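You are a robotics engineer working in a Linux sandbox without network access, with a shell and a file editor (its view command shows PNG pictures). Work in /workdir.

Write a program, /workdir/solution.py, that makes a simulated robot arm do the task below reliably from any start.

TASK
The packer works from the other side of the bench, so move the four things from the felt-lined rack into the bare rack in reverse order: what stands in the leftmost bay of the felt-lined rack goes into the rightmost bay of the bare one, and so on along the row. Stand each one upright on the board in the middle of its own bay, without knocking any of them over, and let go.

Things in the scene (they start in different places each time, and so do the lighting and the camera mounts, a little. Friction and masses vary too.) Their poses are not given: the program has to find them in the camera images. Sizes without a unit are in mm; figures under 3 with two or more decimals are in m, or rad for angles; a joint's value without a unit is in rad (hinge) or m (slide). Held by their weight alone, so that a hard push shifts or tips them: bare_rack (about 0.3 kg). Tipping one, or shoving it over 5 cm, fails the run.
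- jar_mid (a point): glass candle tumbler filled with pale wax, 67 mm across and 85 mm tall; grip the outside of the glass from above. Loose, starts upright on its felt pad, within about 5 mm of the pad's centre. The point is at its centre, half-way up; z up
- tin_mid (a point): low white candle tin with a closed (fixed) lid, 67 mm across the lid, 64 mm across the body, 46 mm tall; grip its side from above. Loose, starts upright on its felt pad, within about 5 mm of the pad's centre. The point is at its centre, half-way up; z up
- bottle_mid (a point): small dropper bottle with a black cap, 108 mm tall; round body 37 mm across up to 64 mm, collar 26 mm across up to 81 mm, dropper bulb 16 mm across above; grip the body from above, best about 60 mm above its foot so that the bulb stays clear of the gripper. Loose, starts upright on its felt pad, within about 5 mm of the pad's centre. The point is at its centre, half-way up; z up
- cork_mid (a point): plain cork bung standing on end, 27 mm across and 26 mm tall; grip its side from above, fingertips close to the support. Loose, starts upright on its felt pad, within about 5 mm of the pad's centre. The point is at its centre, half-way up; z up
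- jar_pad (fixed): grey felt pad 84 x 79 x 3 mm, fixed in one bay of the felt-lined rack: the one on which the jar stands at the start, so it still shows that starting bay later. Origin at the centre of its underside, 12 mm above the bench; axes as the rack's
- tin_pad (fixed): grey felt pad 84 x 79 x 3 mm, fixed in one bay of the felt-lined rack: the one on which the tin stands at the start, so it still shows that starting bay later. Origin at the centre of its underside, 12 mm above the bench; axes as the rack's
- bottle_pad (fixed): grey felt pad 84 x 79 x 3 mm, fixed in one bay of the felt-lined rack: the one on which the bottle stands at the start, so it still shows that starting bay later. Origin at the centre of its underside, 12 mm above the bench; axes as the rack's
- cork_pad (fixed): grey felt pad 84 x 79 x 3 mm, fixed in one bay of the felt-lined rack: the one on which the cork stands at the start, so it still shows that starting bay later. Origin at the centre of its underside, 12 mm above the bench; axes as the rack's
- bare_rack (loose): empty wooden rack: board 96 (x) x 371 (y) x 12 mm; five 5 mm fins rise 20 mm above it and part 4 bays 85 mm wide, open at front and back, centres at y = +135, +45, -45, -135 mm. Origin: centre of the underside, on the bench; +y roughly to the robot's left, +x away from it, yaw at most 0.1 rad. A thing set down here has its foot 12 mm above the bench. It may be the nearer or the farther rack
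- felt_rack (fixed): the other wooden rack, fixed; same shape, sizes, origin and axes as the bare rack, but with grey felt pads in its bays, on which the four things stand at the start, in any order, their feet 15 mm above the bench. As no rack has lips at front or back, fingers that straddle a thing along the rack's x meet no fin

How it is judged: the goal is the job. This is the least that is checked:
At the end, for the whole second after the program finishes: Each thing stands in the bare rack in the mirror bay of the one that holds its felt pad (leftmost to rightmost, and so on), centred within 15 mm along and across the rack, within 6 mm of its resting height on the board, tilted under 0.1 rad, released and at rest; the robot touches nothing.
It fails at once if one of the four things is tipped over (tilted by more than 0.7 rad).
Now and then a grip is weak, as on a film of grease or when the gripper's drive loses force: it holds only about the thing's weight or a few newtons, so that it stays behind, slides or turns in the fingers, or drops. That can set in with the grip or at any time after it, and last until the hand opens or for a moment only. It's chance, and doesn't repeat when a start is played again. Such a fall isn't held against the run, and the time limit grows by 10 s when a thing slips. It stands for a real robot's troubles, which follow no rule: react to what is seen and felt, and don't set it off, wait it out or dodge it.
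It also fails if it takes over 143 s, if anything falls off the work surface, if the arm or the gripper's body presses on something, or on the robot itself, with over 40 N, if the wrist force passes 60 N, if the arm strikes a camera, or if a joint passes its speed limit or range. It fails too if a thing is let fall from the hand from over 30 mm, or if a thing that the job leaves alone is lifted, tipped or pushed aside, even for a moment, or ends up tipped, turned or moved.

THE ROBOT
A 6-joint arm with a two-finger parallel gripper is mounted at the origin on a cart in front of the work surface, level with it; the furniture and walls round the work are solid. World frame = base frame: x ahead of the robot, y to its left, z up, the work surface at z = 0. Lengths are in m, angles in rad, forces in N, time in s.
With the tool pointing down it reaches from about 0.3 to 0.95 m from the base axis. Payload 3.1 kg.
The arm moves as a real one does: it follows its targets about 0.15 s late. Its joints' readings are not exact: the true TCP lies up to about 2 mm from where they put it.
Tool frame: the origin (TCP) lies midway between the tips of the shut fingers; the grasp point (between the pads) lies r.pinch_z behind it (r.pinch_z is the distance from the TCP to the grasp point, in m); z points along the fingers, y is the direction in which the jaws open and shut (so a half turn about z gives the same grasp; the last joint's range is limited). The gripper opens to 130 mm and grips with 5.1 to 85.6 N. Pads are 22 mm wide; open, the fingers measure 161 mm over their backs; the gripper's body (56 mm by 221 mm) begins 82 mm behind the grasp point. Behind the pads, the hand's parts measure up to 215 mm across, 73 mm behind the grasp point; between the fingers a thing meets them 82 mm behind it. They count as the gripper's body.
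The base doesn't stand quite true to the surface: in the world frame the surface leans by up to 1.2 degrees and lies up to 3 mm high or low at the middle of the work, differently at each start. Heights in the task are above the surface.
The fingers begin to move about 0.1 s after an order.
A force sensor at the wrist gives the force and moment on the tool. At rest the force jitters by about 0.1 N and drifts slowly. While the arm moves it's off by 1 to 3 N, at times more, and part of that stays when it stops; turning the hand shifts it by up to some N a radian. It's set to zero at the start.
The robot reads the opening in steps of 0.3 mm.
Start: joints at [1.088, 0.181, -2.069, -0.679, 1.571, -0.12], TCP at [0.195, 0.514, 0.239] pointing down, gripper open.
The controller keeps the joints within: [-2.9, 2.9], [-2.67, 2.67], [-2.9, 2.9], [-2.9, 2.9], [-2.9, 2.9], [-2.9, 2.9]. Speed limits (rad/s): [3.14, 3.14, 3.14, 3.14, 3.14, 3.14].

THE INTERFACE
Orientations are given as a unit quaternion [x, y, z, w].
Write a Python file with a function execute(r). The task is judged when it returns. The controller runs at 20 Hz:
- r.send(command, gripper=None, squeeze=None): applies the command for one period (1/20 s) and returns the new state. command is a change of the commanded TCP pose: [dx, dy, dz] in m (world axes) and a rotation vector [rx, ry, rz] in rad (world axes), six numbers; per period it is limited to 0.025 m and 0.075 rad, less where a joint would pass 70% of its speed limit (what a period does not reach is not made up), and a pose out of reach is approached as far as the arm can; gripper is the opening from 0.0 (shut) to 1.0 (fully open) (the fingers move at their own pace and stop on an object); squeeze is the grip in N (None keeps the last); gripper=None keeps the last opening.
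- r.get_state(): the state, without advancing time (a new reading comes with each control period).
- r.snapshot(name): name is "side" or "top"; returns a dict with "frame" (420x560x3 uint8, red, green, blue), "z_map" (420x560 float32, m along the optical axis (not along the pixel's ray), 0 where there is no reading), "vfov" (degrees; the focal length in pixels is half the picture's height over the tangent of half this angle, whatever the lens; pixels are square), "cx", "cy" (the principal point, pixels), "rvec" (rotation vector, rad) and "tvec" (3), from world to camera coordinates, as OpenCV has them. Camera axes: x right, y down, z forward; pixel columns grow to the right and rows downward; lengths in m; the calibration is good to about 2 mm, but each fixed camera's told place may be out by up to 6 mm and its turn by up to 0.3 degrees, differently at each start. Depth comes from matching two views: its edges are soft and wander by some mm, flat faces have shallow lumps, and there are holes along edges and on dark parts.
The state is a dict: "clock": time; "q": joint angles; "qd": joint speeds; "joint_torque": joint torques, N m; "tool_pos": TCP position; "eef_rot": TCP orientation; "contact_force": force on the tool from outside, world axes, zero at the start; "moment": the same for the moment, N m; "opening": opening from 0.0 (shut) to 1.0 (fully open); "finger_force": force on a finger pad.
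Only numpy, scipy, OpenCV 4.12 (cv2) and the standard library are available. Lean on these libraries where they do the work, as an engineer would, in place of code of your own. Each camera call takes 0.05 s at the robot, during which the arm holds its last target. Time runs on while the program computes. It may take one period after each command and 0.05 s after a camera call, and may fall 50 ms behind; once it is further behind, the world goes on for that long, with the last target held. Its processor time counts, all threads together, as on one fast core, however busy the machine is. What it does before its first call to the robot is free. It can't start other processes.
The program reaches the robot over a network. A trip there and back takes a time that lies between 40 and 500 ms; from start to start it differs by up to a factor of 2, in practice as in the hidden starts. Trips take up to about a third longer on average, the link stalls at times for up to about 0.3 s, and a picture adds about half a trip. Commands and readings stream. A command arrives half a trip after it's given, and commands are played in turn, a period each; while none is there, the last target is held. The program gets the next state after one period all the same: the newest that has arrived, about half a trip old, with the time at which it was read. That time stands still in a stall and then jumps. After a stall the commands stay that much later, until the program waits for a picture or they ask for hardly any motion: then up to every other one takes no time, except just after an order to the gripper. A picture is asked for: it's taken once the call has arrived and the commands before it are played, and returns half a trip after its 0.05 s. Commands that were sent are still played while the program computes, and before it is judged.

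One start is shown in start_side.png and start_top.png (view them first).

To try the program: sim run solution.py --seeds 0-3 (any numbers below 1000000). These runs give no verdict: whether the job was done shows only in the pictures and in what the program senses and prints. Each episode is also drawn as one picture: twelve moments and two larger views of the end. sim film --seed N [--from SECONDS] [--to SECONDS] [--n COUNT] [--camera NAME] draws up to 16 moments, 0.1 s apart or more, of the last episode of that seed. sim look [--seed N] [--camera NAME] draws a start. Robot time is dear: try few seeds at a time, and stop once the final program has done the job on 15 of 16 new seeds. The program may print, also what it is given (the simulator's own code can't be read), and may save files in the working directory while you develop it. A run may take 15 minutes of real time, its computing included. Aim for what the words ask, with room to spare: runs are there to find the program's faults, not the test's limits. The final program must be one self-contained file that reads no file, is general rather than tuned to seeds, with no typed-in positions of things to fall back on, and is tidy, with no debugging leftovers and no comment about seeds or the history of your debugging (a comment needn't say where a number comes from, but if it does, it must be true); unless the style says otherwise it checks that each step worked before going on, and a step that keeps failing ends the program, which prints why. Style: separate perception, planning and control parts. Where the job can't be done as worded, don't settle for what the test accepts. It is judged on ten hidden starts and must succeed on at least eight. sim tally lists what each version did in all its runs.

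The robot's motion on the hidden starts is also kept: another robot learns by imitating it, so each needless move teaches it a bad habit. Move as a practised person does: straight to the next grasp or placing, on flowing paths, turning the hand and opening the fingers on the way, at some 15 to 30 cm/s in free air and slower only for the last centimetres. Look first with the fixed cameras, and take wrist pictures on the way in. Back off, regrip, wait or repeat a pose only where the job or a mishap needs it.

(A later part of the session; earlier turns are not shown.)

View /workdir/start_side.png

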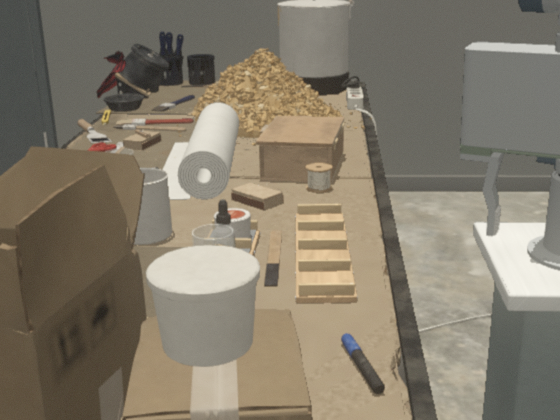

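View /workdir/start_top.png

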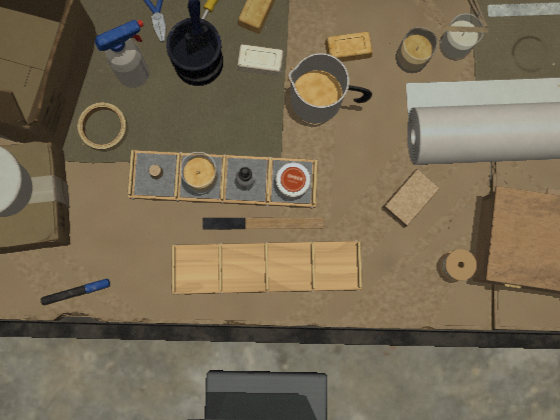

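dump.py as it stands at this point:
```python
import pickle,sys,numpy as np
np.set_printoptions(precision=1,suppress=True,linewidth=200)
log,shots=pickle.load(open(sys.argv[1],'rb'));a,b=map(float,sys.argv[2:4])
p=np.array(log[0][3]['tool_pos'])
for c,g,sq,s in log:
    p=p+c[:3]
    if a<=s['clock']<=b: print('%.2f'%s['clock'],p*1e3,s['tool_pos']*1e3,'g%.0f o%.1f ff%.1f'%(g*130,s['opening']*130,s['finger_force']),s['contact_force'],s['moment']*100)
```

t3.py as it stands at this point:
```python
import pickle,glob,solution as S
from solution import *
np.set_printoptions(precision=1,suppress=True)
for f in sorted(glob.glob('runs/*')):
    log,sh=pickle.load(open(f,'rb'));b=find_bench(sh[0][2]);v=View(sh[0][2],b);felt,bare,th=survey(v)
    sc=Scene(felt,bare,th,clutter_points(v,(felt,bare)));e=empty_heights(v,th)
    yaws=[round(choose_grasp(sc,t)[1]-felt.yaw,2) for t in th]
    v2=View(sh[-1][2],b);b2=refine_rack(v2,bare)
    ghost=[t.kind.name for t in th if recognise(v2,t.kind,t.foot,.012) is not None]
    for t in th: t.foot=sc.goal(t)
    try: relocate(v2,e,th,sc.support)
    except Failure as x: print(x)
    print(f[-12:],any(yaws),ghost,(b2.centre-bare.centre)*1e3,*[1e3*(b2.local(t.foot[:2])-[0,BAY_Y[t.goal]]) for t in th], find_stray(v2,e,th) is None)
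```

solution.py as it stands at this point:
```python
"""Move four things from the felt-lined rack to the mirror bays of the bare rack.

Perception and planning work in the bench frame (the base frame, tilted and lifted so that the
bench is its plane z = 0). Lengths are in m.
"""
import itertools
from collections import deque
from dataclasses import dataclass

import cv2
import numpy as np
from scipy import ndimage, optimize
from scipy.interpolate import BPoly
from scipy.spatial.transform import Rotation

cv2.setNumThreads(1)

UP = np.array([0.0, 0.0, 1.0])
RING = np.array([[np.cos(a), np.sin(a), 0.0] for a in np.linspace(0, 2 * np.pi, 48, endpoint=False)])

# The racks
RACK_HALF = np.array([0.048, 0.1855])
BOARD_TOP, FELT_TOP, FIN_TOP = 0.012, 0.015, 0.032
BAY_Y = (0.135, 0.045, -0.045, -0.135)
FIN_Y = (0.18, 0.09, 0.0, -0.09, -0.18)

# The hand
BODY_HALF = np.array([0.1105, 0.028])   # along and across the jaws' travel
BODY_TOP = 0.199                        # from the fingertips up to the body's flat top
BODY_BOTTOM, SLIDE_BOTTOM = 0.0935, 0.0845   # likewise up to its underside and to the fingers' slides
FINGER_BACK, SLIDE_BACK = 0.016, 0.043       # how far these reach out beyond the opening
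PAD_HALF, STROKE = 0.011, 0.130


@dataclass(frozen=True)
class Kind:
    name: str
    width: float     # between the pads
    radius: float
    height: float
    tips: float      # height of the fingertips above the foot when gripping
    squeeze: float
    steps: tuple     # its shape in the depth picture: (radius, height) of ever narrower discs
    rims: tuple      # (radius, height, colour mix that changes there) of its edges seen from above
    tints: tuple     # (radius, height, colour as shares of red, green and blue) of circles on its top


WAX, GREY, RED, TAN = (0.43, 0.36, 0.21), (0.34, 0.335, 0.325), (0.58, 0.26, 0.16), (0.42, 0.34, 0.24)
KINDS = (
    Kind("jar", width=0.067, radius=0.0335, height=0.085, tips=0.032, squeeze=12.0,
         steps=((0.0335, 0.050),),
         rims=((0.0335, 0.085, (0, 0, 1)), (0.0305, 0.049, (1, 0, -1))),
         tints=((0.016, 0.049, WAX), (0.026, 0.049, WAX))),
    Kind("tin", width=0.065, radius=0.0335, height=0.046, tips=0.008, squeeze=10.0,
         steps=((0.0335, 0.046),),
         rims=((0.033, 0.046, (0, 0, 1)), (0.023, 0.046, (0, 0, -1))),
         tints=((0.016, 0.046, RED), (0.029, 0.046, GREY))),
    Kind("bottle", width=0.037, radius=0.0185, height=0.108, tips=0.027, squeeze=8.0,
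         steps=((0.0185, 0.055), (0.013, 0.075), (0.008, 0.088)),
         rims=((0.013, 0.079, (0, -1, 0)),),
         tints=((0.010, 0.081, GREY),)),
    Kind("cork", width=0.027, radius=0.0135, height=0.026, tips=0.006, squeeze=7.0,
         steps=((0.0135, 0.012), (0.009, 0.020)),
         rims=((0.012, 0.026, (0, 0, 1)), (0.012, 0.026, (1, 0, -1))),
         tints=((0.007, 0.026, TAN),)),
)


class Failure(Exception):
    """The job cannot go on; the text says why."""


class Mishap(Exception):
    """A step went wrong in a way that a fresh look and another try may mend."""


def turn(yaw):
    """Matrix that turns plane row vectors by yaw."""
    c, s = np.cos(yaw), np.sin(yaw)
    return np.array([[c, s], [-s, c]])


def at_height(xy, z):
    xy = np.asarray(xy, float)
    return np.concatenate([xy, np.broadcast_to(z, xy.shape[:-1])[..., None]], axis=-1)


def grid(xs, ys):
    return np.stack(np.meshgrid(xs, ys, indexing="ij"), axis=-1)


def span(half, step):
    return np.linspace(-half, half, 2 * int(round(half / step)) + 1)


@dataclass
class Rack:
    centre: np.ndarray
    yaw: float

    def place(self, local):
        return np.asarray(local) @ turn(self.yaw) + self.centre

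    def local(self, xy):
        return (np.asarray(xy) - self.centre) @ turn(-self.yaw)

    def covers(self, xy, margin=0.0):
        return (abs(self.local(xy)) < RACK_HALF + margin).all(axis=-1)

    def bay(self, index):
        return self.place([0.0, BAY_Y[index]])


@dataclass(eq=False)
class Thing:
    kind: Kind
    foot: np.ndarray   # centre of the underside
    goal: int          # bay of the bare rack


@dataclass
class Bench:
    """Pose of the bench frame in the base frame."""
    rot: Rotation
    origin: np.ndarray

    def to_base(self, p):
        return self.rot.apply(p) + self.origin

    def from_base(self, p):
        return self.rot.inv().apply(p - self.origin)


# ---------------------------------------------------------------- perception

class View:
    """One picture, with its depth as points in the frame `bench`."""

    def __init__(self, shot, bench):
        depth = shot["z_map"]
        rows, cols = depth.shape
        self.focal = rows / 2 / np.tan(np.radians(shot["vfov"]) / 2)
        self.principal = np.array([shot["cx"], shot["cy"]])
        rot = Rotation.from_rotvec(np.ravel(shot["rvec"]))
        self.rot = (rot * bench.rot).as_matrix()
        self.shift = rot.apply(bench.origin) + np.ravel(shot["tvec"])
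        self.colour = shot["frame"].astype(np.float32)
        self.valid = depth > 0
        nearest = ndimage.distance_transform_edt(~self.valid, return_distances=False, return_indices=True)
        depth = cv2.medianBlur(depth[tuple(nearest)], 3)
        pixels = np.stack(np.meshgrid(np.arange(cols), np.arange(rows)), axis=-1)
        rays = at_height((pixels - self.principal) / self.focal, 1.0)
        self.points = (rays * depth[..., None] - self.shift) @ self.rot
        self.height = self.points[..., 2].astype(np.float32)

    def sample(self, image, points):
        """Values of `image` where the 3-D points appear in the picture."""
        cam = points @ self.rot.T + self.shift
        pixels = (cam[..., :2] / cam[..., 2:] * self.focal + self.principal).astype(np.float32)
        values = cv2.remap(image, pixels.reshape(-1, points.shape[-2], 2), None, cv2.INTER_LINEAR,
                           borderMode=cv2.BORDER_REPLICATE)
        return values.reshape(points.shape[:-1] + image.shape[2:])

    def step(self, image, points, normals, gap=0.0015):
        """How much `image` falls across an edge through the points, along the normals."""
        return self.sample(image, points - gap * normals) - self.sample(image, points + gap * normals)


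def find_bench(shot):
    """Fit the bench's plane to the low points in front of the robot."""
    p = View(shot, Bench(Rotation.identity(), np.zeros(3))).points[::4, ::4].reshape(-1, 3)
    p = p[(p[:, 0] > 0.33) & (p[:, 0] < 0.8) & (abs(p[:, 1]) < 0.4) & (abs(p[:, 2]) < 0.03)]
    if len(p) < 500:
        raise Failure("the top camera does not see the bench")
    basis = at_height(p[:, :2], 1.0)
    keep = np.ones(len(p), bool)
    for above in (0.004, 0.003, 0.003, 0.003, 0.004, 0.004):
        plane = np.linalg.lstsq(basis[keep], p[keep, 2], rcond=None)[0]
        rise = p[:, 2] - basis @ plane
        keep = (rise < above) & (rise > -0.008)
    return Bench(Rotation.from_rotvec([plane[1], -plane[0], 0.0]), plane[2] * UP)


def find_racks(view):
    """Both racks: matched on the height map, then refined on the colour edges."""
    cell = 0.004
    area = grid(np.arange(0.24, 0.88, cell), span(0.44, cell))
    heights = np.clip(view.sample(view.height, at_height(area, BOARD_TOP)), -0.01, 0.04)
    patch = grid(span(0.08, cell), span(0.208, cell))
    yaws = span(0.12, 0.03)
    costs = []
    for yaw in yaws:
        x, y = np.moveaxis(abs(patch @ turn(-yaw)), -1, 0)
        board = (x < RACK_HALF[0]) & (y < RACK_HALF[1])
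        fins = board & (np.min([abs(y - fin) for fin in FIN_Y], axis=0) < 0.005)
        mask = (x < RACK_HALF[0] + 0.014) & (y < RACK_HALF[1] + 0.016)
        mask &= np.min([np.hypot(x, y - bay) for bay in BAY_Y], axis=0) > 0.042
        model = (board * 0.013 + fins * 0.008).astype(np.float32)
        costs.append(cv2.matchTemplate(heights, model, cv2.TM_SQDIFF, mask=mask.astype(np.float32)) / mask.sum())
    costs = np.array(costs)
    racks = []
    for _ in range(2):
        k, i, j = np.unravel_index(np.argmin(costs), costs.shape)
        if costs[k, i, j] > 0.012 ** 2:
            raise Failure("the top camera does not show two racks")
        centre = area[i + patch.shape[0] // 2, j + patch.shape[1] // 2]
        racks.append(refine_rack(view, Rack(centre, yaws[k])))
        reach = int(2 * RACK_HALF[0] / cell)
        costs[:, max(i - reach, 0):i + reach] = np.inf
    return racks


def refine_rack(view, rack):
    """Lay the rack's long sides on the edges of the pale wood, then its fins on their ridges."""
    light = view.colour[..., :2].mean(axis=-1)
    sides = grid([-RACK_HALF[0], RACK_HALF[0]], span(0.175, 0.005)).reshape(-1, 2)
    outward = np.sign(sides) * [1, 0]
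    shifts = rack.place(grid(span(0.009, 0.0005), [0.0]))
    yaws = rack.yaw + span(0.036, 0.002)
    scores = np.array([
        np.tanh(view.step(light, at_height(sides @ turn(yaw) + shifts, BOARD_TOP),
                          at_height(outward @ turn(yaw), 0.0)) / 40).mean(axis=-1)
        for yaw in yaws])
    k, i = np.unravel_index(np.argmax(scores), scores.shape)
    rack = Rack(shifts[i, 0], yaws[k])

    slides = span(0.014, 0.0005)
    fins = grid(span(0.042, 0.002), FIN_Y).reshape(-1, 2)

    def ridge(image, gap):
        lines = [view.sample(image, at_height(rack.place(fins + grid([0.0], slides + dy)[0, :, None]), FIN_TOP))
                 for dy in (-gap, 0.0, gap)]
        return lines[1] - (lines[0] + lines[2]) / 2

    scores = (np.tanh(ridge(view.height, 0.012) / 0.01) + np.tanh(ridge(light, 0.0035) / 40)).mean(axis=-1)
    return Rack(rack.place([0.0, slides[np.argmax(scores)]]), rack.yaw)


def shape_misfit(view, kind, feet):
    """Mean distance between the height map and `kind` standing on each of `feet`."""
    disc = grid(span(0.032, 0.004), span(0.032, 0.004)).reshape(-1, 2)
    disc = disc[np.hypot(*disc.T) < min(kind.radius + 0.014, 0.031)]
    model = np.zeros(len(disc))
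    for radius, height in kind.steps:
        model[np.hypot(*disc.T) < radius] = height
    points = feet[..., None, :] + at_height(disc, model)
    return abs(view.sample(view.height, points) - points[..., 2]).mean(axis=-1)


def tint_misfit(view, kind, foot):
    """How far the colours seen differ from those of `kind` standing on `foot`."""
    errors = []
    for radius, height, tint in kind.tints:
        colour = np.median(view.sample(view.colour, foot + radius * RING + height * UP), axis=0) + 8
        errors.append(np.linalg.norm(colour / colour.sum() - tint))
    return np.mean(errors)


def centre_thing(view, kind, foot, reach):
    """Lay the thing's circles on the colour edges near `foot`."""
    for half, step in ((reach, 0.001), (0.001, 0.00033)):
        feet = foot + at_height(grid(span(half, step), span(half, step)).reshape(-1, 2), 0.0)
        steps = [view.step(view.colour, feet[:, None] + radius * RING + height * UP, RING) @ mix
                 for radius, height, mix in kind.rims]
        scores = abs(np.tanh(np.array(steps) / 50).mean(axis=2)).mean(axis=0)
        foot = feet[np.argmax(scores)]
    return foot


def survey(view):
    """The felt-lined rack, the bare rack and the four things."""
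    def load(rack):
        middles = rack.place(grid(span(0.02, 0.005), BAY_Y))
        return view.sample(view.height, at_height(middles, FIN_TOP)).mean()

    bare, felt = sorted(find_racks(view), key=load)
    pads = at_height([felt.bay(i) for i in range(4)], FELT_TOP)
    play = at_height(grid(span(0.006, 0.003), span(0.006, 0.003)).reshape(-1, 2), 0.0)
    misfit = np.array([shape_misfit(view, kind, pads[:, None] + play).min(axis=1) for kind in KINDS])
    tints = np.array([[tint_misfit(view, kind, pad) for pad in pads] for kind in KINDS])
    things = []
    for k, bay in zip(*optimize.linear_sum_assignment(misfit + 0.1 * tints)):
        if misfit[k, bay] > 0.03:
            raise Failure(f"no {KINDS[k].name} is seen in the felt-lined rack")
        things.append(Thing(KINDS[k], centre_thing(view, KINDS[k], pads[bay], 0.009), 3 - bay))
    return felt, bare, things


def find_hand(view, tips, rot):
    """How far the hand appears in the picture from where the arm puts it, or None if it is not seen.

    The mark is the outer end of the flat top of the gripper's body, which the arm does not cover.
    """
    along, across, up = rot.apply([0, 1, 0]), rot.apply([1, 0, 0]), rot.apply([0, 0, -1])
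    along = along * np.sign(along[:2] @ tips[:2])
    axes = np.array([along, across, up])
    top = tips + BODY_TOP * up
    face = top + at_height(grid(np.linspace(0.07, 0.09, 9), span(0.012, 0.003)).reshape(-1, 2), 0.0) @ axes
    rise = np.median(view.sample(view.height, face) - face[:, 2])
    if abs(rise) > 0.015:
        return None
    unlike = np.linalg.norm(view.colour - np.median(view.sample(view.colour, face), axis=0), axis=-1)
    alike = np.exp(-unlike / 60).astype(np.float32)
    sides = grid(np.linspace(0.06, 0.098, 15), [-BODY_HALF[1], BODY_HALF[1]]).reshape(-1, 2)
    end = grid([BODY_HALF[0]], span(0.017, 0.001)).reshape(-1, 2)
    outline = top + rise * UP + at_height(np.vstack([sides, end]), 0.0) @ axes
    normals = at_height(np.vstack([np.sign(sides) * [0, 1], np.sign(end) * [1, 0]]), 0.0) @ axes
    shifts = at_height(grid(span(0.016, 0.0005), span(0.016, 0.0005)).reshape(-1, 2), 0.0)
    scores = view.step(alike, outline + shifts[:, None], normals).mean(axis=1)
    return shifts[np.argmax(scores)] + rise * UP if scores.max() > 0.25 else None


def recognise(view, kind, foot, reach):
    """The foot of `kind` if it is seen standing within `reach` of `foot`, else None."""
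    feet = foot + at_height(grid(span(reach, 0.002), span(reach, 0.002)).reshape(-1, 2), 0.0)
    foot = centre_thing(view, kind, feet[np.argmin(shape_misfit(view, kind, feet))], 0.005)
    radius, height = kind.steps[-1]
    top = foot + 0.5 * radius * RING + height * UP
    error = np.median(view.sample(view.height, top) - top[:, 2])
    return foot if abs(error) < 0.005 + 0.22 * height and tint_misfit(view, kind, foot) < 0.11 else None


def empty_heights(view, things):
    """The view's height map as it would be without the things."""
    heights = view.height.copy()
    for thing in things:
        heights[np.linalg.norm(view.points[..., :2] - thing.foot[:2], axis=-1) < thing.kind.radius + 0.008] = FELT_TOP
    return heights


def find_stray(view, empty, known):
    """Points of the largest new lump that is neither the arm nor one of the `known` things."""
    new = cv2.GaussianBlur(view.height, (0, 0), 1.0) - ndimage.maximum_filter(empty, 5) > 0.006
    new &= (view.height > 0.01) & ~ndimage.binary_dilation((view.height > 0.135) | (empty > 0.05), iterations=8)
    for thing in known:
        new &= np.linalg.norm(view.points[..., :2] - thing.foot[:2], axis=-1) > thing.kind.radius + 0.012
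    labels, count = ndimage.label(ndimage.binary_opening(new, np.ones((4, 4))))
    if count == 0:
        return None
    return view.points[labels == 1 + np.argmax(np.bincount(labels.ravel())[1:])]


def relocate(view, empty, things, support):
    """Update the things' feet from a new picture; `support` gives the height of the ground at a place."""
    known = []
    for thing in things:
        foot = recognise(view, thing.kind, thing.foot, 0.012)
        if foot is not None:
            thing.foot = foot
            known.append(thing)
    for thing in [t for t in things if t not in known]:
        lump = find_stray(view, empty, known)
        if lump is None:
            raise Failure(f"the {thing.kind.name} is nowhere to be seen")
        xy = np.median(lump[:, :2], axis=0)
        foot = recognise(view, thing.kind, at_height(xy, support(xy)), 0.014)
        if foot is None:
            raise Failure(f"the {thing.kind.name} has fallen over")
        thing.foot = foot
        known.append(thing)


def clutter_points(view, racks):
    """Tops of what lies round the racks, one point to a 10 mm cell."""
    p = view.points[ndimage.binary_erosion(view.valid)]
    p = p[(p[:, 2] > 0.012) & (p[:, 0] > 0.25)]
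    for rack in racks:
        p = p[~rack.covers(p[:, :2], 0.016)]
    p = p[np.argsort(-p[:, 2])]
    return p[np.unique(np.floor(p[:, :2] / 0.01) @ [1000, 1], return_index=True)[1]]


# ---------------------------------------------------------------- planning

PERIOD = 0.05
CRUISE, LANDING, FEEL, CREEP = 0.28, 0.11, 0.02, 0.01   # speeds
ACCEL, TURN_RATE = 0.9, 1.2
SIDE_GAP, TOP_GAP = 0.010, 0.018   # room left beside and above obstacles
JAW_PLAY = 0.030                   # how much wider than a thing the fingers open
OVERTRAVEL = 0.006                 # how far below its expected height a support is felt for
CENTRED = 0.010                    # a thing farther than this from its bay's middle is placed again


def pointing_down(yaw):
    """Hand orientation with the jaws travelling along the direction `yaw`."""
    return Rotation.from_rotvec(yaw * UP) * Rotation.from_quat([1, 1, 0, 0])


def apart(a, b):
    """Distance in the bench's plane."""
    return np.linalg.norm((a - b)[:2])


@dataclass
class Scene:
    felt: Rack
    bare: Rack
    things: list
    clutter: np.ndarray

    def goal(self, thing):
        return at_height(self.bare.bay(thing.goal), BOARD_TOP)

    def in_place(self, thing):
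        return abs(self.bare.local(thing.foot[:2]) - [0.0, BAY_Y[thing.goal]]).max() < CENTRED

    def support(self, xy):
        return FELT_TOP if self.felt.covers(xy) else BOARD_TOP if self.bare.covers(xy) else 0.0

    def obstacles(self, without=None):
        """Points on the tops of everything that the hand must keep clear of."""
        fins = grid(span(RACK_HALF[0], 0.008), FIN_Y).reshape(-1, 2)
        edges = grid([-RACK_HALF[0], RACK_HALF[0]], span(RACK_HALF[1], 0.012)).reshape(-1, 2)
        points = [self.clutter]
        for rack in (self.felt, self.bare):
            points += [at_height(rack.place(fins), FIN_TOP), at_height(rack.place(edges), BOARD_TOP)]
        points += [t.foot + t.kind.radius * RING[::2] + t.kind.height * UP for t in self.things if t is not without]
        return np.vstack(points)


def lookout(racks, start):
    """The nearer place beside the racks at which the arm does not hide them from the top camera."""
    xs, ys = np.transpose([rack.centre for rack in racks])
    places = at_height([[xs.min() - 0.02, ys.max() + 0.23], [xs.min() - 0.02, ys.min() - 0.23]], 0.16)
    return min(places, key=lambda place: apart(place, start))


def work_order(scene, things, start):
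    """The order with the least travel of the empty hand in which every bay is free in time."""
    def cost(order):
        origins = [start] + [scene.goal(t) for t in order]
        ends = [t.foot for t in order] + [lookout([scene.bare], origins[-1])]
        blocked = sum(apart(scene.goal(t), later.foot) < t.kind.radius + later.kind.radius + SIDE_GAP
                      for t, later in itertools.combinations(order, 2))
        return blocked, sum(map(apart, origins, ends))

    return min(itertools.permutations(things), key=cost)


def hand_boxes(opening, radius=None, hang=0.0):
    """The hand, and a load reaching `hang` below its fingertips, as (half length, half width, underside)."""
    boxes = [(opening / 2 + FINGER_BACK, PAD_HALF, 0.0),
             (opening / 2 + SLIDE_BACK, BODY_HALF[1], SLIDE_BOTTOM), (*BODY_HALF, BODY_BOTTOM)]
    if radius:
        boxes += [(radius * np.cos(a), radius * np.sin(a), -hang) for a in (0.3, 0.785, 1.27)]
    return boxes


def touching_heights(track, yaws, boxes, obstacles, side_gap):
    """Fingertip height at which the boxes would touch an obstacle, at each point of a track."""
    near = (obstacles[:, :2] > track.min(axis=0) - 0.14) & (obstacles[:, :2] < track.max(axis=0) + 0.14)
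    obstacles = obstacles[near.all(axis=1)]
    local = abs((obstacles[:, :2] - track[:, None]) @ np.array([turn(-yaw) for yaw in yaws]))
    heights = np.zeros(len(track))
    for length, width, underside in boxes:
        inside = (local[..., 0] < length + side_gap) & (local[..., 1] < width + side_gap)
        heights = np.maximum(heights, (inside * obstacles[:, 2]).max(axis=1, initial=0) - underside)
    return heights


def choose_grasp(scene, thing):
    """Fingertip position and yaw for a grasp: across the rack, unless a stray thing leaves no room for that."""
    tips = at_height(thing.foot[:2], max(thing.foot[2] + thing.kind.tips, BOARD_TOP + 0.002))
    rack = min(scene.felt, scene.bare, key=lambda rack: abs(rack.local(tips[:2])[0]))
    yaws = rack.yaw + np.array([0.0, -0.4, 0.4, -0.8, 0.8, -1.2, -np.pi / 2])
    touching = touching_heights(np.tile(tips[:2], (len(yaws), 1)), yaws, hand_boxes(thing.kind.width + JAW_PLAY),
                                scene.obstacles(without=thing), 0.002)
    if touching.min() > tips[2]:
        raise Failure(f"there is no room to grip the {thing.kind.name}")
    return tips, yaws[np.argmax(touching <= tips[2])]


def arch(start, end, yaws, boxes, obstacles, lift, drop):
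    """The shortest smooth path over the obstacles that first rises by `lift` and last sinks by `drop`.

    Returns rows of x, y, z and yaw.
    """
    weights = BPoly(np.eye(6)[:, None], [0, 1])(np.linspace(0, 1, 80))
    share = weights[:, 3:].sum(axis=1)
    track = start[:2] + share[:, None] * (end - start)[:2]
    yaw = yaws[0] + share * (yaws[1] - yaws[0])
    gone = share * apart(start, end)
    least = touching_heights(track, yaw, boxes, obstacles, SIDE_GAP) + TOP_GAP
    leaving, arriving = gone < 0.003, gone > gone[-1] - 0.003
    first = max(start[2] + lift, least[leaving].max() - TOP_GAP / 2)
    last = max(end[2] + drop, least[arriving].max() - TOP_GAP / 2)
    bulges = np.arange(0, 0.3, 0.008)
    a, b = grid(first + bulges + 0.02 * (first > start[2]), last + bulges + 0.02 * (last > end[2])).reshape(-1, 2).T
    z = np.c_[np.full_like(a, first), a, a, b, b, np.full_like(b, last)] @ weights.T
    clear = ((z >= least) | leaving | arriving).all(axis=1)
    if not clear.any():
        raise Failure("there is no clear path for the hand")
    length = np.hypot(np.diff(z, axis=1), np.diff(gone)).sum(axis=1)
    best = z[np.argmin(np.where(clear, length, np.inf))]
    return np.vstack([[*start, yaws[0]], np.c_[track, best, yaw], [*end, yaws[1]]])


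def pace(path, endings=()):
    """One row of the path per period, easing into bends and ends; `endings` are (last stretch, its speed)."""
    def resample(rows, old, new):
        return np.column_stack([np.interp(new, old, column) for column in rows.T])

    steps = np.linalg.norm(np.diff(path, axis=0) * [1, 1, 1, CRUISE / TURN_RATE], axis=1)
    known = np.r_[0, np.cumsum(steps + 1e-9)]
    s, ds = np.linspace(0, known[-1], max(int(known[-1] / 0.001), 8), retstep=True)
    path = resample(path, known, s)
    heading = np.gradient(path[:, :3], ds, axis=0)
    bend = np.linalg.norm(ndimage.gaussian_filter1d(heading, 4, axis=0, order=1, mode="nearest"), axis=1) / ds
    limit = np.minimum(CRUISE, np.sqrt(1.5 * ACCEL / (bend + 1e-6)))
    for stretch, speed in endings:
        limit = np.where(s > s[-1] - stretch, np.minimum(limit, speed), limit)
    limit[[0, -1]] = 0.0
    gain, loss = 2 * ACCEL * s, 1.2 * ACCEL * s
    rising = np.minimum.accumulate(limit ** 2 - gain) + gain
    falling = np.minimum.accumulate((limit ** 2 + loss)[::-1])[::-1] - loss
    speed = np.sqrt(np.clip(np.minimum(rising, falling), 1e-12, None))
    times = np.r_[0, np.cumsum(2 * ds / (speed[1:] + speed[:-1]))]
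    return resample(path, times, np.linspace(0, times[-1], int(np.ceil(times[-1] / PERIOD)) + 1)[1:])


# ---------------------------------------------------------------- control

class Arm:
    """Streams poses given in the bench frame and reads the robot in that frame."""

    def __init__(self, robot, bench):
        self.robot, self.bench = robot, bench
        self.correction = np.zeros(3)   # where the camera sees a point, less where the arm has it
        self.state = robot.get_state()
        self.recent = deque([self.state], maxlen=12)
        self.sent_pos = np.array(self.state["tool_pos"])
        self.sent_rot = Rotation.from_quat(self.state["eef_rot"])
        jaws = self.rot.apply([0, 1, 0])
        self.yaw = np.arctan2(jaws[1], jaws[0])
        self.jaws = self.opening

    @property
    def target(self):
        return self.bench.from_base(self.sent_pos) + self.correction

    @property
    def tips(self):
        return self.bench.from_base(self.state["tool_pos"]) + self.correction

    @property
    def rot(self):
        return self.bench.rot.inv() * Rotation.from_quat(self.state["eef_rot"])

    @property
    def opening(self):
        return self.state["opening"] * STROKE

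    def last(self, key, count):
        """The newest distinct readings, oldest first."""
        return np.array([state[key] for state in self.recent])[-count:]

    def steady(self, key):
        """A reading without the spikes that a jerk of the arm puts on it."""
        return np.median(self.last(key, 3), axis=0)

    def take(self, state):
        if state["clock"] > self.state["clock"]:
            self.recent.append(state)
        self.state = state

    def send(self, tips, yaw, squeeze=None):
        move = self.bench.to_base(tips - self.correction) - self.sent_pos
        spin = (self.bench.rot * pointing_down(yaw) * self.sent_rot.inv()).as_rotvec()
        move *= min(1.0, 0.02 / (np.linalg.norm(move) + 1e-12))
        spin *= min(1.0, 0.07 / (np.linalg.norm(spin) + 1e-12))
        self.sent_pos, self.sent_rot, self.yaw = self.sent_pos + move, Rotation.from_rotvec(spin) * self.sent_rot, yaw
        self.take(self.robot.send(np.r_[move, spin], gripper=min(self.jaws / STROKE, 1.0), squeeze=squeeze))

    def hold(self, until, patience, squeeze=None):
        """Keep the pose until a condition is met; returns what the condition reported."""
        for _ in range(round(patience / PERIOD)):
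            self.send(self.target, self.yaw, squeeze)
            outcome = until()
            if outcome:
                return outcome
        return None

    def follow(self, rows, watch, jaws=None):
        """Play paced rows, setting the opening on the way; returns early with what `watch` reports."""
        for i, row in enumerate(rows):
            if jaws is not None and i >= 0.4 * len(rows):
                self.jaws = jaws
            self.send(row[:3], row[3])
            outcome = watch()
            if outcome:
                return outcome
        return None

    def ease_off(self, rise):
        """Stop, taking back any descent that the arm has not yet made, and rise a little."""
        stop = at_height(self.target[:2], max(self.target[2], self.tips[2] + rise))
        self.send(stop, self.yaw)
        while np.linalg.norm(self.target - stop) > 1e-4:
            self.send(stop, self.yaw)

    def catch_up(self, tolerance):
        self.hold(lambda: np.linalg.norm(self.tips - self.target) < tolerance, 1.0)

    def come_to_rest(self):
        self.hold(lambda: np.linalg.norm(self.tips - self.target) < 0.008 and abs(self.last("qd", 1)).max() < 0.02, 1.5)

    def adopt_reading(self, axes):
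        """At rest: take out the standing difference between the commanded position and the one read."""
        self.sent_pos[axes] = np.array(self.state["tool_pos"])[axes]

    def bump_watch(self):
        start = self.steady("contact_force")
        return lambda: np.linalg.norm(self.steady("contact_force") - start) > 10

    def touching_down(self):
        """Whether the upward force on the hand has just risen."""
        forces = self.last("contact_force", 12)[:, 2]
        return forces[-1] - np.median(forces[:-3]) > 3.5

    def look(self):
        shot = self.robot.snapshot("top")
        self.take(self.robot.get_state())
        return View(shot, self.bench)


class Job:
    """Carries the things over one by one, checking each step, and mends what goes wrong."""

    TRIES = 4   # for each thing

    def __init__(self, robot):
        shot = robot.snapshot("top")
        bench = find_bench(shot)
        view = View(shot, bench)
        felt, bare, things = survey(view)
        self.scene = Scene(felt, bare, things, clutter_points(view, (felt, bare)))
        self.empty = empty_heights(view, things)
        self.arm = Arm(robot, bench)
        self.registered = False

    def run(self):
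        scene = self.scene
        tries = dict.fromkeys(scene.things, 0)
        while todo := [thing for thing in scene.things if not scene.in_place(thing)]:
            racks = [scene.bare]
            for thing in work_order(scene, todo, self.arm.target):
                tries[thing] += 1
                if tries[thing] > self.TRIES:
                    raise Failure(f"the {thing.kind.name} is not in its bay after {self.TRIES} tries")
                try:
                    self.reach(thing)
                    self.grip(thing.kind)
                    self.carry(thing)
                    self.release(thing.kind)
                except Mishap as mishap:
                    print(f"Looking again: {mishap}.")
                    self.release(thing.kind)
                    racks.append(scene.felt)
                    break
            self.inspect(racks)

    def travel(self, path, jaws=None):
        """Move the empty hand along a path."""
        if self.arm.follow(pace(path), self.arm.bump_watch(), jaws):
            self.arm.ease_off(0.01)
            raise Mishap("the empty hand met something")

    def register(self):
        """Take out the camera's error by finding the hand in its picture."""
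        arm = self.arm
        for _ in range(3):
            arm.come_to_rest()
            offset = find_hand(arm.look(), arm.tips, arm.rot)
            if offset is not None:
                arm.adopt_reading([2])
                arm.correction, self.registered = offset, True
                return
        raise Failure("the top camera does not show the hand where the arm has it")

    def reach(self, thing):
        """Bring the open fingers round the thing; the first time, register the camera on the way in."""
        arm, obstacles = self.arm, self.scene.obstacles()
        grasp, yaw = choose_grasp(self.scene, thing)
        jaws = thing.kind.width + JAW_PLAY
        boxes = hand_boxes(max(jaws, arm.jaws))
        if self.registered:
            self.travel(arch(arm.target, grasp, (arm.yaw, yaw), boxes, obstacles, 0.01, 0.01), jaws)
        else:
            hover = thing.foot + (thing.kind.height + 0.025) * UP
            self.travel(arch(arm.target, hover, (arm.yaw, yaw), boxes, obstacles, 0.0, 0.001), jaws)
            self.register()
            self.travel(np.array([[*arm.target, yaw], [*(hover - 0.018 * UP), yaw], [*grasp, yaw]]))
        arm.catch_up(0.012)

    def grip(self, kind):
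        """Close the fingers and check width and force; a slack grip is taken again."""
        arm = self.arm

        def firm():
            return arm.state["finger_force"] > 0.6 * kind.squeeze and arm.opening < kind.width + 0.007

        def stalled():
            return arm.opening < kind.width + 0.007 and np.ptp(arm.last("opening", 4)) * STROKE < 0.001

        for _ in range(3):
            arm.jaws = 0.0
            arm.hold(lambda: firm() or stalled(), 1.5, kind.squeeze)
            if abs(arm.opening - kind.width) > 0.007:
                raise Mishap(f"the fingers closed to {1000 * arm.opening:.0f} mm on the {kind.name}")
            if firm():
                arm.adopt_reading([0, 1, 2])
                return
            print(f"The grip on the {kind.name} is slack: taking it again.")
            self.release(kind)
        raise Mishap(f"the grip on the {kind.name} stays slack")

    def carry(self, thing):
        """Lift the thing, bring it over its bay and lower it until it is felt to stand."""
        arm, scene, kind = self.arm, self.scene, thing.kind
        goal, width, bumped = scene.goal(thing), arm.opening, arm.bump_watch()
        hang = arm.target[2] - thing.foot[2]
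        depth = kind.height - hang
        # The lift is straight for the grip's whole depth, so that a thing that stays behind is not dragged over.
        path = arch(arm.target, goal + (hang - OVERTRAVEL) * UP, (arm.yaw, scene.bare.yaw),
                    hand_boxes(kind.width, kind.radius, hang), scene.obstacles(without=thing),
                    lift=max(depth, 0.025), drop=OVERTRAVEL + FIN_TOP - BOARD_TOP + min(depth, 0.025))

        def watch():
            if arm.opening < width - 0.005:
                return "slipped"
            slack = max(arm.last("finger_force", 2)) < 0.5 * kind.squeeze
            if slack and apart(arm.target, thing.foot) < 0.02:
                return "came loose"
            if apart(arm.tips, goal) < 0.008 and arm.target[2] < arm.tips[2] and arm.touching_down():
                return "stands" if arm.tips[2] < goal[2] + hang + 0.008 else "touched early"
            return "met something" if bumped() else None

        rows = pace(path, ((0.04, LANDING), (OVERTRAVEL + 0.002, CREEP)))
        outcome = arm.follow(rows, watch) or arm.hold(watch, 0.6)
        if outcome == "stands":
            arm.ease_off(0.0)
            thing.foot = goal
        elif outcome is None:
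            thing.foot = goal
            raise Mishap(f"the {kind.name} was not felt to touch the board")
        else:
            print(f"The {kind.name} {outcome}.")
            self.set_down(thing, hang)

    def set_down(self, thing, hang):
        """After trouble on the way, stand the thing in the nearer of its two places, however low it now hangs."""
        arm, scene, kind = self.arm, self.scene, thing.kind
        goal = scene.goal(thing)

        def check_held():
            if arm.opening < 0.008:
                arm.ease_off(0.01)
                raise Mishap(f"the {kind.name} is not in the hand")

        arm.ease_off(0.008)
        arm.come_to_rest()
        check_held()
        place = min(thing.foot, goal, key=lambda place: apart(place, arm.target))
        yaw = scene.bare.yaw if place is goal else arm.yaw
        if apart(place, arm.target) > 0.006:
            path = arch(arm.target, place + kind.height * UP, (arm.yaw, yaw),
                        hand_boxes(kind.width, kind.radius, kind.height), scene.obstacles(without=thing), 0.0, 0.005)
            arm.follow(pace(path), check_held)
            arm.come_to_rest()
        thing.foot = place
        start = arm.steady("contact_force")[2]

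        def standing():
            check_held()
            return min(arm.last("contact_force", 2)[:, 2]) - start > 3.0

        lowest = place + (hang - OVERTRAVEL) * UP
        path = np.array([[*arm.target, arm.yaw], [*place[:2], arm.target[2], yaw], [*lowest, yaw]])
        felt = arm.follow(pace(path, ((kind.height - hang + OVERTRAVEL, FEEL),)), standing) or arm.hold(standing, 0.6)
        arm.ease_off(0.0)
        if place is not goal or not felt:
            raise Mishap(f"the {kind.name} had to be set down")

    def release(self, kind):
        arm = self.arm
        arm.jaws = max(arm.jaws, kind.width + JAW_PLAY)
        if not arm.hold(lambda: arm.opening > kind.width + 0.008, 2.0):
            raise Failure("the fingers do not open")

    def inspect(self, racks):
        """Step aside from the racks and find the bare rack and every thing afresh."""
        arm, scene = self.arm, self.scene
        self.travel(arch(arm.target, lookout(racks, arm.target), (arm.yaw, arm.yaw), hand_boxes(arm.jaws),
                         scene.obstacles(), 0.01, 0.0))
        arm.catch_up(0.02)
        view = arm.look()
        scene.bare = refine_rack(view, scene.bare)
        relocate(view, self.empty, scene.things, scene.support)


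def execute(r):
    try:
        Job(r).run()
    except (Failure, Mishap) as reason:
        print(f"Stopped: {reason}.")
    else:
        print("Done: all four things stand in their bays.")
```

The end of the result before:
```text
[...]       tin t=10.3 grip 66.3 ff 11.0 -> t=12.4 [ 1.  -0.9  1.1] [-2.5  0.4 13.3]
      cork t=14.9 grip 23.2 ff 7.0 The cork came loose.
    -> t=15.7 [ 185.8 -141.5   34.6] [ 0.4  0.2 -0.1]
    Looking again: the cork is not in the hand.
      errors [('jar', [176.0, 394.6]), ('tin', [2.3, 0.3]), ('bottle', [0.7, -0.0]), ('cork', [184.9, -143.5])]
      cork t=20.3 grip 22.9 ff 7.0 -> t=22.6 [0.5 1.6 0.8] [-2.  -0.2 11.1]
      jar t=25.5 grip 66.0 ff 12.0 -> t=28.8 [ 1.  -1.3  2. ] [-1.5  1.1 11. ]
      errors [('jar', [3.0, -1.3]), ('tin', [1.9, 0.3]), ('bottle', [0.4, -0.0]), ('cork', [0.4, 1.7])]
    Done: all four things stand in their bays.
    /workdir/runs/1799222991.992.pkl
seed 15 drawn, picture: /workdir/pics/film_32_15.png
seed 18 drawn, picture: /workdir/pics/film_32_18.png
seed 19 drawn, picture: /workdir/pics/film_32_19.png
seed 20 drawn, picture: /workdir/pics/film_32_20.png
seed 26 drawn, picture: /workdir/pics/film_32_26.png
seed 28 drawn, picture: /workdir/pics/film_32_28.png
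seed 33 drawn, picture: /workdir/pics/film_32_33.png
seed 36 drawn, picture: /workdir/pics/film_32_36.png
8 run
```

```bash
cd /workdir; sim tally | tail -3; python3 dump.py runs/1799222991.992.pkl 14.7 16; cat > t5.py <<'E'
import pickle,glob,sys
from solution import *
T=[]
for f in sorted(glob.glob('runs/*'))[-int(sys.argv[1]):]:
    log,sh=pickle.load(open(f,'rb'));b=find_bench(sh[0][2]);v=View(sh[0][2],b);felt,bare,th=survey(v)
    def crop(v,c,h=.04):
        im=v.sample(v.colour,at_height(c[:2]-grid(span(h,h/100),span(h,h/100)),c[2]))[...,::-1].astype('u1').copy();cv2.drawMarker(im,(100,100),(0,255,0),0,10);return im
    col=[crop(v,th[2].foot+.079*UP),crop(v,th[3].foot+.026*UP),crop(v,th[0].foot+.085*UP)]
    s=sh[1][3];vh=View(sh[1][2],b);tips=b.from_base(s['tool_pos']);rot=b.rot.inv()*Rotation.from_quat(s['eef_rot']);off=find_hand(vh,tips,rot)
    im=crop(vh,tips+off+rot.apply([0,.08,-BODY_TOP]),.05);cv2.rectangle(im,(44,39),(156,200),(0,0,255));col.append(im)
    sc=Scene(felt,bare,th,None);e=empty_heights(v,th);v2=View(sh[-1][2],b)
    for t in th: t.foot=sc.goal(t)
    try: relocate(v2,e,th,sc.support)
    except Failure: pass
    col.append(crop(v2,th[3].foot+.026*UP,.06));T.append(np.vstack(col))
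cv2.imwrite('m1.png',np.hstack(T))
E
python3 t5.py 8
```

View /workdir/m1.png

```text
version 4, dev.py: 8 runs, on seeds 4-11; peak wrist force 22 N, highest fall 39 mm, largest shift of a thing to be left alone 5 mm
version 5, dev.py: 8 runs, on seeds 15,18-20,26,28,33,36; peak wrist force 21 N, highest fall 0 mm, largest shift of a thing to be left alone 0 mm
The program as it stands hasn't run.
14.70 [631.2 -59.   25.9] [631.2 -58.4  28.2] g0 o56.9 ff0.0 [ 0.5  0.6 -0.6] [-1.3 -1.9 -0.7]
14.76 [631.2 -59.   25.9] [631.4 -58.5  27.3] g0 o54.8 ff0.0 [ 0.6  0.5 -0.1] [-0.6 -1.   0.4]
14.80 [631.2 -59.   25.9] [631.5 -58.5  27. ] g0 o46.9 ff0.0 [0.5 0.  0.3] [-1.2 -1.2 -0.5]
14.86 [631.2 -59.   25.9] [631.7 -58.5  26.7] g0 o31.7 ff0.0 [ 0.6  0.5 -0.2] [-0.1 -1.8 -1. ]
14.91 [631.2 -59.   25.9] [631.9 -58.6  26.7] g0 o23.2 ff7.0 [0.6 0.2 0.4] [ 0.6  1.  -0.5]
14.96 [631.2 -59.   27. ] [632.  -58.6  26.7] g0 o22.9 ff7.0 [0.4 0.4 0.5] [1.  2.9 0.1]
15.01 [631.2 -59.   30.3] [632.1 -58.6  26.7] g0 o22.9 ff7.0 [0.5 0.3 0.5] [0.8 3.1 0.3]
15.05 [631.3 -59.   35.9] [632.1 -58.6  26.7] g0 o22.9 ff7.0 [0.3 0.2 0.5] [1.7 3.1 0.2]
15.10 [631.3 -59.   43.7] [632.2 -58.7  26.7] g0 o23.2 ff3.9 [0.5 0.2 0.5] [-1.2  3.   0.3]
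15.16 [631.4 -59.   52. ] [631.9 -58.7  27.3] g0 o23.7 ff0.6 [ 0.7 -0.1 -1.4] [-1.5 -1.6  0.1]
15.21 [630.2 -58.   58.6] [631.5 -58.6  29.8] g0 o23.5 ff0.4 [ 0.8  0.9 -1.9] [-0.7 -0.5  0.4]
15.26 [630.2 -58.   58.6] [631.5 -58.6  34.6] g0 o22.6 ff0.4 [ 0.7  0.7 -1.4] [-0.6 -0.3 -0.1]
15.30 [630.2 -58.   58.6] [631.8 -58.7  40.2] g0 o21.4 ff0.0 [ 1.5  0.8 -0.4] [-1.3 -1.   0.4]
15.35 [630.2 -58.   58.6] [632.2 -58.8  47.4] g0 o10.6 ff0.0 [0.9 0.9 0.2] [-0.2 -0.2 -0. ]
15.41 [630.2 -58.   58.6] [632.5 -58.8  53.9] g0 o3.2 ff0.0 [1.3 0.8 1.3] [-0.6 -2.8  0.4]
15.46 [630.2 -58.   58.6] [632.2 -58.7  56.6] g0 o1.2 ff0.0 [1.  0.5 0.3] [-0.8 -0.9  0.1]
15.51 [630.2 -58.   58.6] [631.7 -58.6  57.8] g0 o0.6 ff0.0 [0.6 0.1 0.3] [-0.6  0.3  0.2]
15.56 [630.2 -58.   58.6] [631.4 -58.6  58.4] g0 o0.6 ff0.0 [ 0.5  0.3 -0.1] [-1.3  0.1 -0.1]
15.61 [630.2 -58.   58.6] [631.2 -58.5  58.6] g0 o0.6 ff0.0 [ 0.2  0.3 -0.2] [ 0.2 -0.4 -0.7]
15.65 [630.3 -58.   67.7] [631.2 -58.5  58.7] g0 o0.6 ff0.0 [ 0.4  0.2 -0.1] [ 0.  -0.2 -0.2]
15.71 [630.3 -58.   67.7] [631.1 -58.6  58.8] g57 o0.6 ff0.0 [ 0.3 -0.  -0.1] [-1.8 -0.7  0.5]
15.75 [630.3 -58.   67.7] [630.8 -58.5  58.9] g57 o0.6 ff0.0 [ 1.   0.1 -0.7] [ 0.2 -6.2  0.4]
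15.80 [630.3 -58.   67.7] [630.  -58.3  60.5] g57 o0.6 ff0.0 [-0.6  0.9 -0.9] [-0.3  7.7  1. ]
15.85 [630.3 -58.   67.7] [630.7 -58.2  63.9] g57 o1.8 ff0.0 [-0.1  0.9  1.3] [ 0.6 -2.3 -0.7]
15.91 [630.3 -58.   67.7] [631.4 -58.2  66.6] g57 o12.6 ff0.0 [0.8 0.3 0.6] [-1.3 -2.1  0.3]
15.96 [630.3 -58.   67.7] [631.3 -58.1  67.5] g57 o25.8 ff0.0 [0.6 0.8 0.2] [ 0.5 -1.  -0.8]
```

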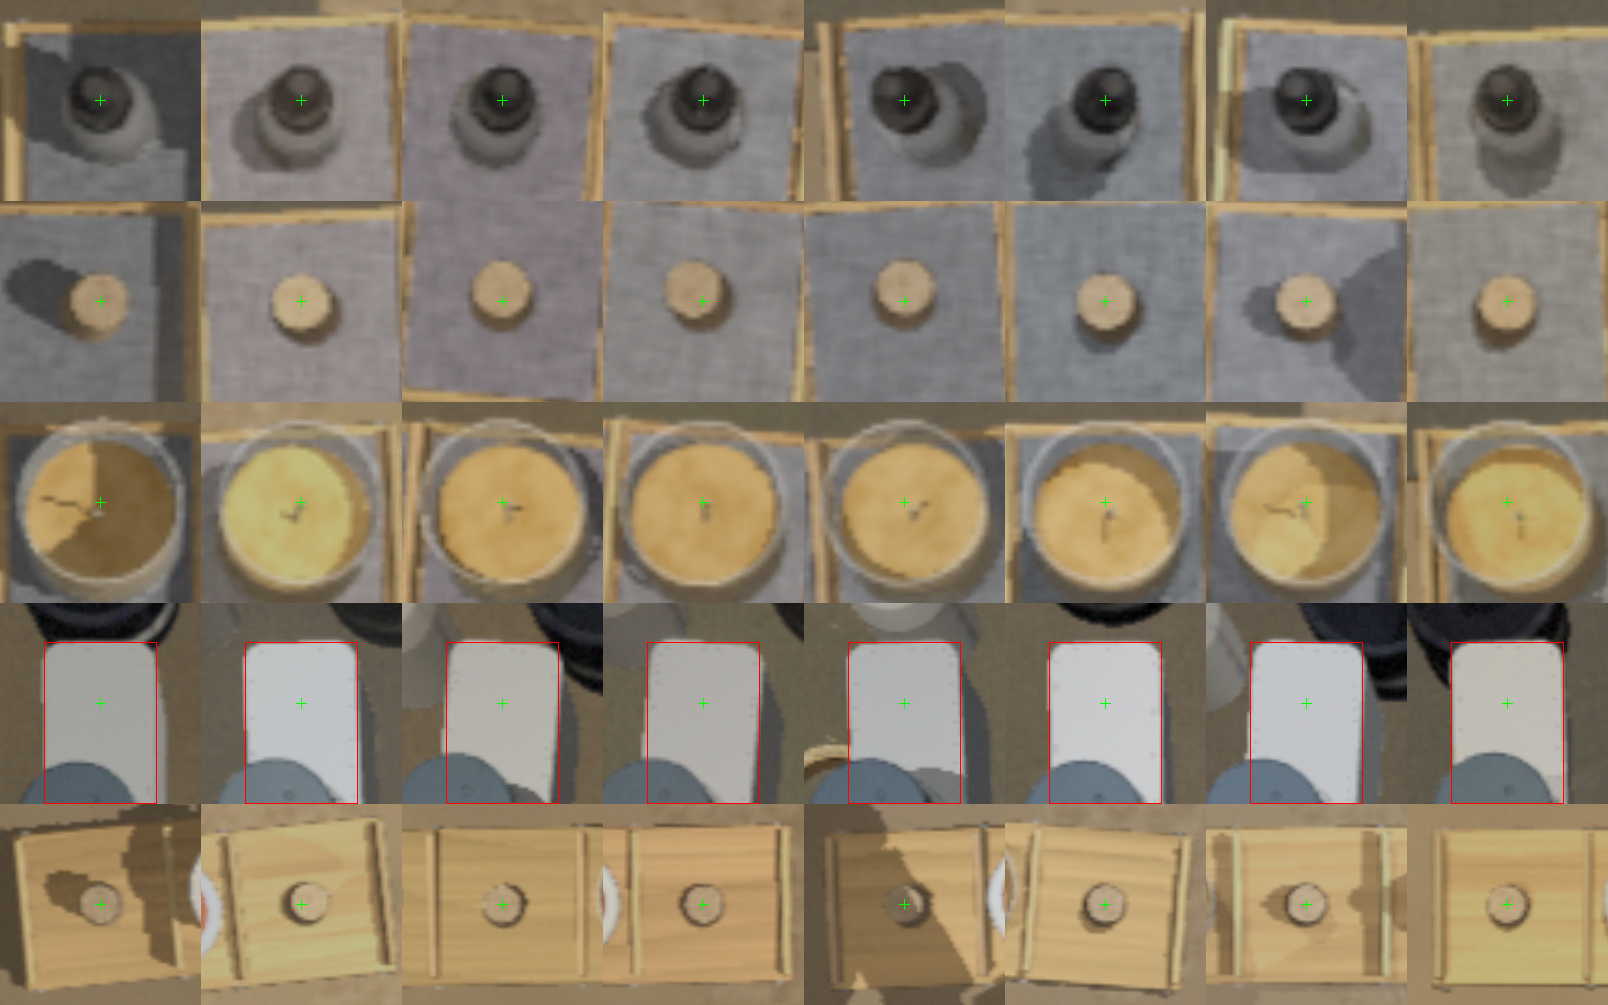

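```bash
cd /workdir; python3 - <<'E'
s=open('p0.py').read()
s=s.replace("rims=((0.012, 0.026, (0, 0, 1)), (0.012, 0.026, (1, 0, -1))),","rims=((0.0115, 0.026, (0.5, 0, 1)),),")
s=s.replace("colour mix that changes there","colour mix that is greater inside")
s=s.replace("scores = abs(np.tanh(np.array(steps) / 50).mean(axis=2)).mean(axis=0)","scores = np.tanh(np.array(steps) / 50).mean(axis=(0, 2))")
open('p0.py','w').write(s)
E
cat p0.py p1.py p2.py > solution.py; python3 t3.py; python3 t5.py 20; python3 -c "
import cv2,numpy as np
a=cv2.imread('m1.png');a=np.vstack([a[201:402],a[804:]]);cv2.imwrite('m1.png',np.vstack([a[:,:2010],a[:,2010:]]))"
```

View /workdir/m1.png

```text
2326.379.pkl False [] [0. 0.] [3.3 1.4] [ 2.7 -1.6] [3.3 0.7] [2.  0.4] True
2330.756.pkl False [] [-0.  -0.5] [2.6 2.3] [2.  0.6] [1.2 2.6] [1.6 1.6] True
2333.625.pkl False [] [0. 0.] [4.3 0. ] [4.  0.3] [3.3 0.3] [2.4 2.9] True
2333.701.pkl False [] [0. 0.] [1.3 1.1] [ 1.  -0.3] [1.3 0.4] [-0.   0.7] True
the bottle has fallen over
2442.844.pkl False ['jar', 'tin', 'cork'] [0. 0.] [ 164.5 -269.8] [163.4 -95.5] [0. 0.] [0. 0.] False
2464.791.pkl False [] [0. 0.] [3.  0.5] [ 3.  -0.5] [ 2.6 -0.5] [2.4 0.2] True
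2473.339.pkl False [] [ 0.  -0.5] [ 2.1 -3.7] [1.6 2.8] [ 2.2 -0.3] [ 0.8 -0.6] True
2491.532.pkl False [] [0.5 0. ] [-0.1  2. ] [0.  3.3] [ 0.9 -0. ] [-1.8  2.7] True
2497.425.pkl False [] [0. 0.] [1.4 4.6] [1.7 3.3] [ 2.7 -0.4] [2.  2.3] True
2508.826.pkl False [] [0. 0.] [ 1.  -0.1] [2.8 1.4] [1.9 2.9] [1.8 1.5] False
2534.846.pkl False [] [0. 0.] [2.6 0.6] [2.3 3.9] [2.2 2.2] [1.3 0.1] True
2542.871.pkl False [] [0. 0.] [2.7 1. ] [0.6 1.3] [ 0.3 -0.7] [1.3 1. ] True
2931.148.pkl False [] [-0.   0.5] [ 1.4 -1.3] [1.4 1. ] [ 0.3 -0.2] [ 0.7 -0.9] True
2937.501.pkl False [] [0.5 0. ] [ 1.9 -0.1] [-0.2  0.3] [-0.1  0.3] [-1.6  3. ] True
2937.925.pkl False [] [0.5 0. ] [0.5 1.7] [ 0.1 -1.3] [-0.2 -2.3] [-0.1  1.7] True
2938.657.pkl False [] [0.5 0. ] [0.5 2.3] [-0.5 -2.3] [0.7 1.7] [-1.2  4.3] False
2973.139.pkl False [] [-0.5 -0. ] [1.9 0.9] [1.6 3.3] [0.6 1.7] [ 2.5 -1.1] False
2973.908.pkl False [] [0. 0.] [ 2.9 -1.4] [ 3.4 -1.1] [ 3.2 -1.1] [0.7 1.5] True
2976.954.pkl False [] [0. 0.] [1.3 0.7] [1.3 0.7] [-0.  -0.3] [0.  3.7] True
2991.992.pkl False [] [0.5 0. ] [ 3.  -1.3] [1.9 0.3] [ 0.4 -0. ] [0.  1.7] False
```

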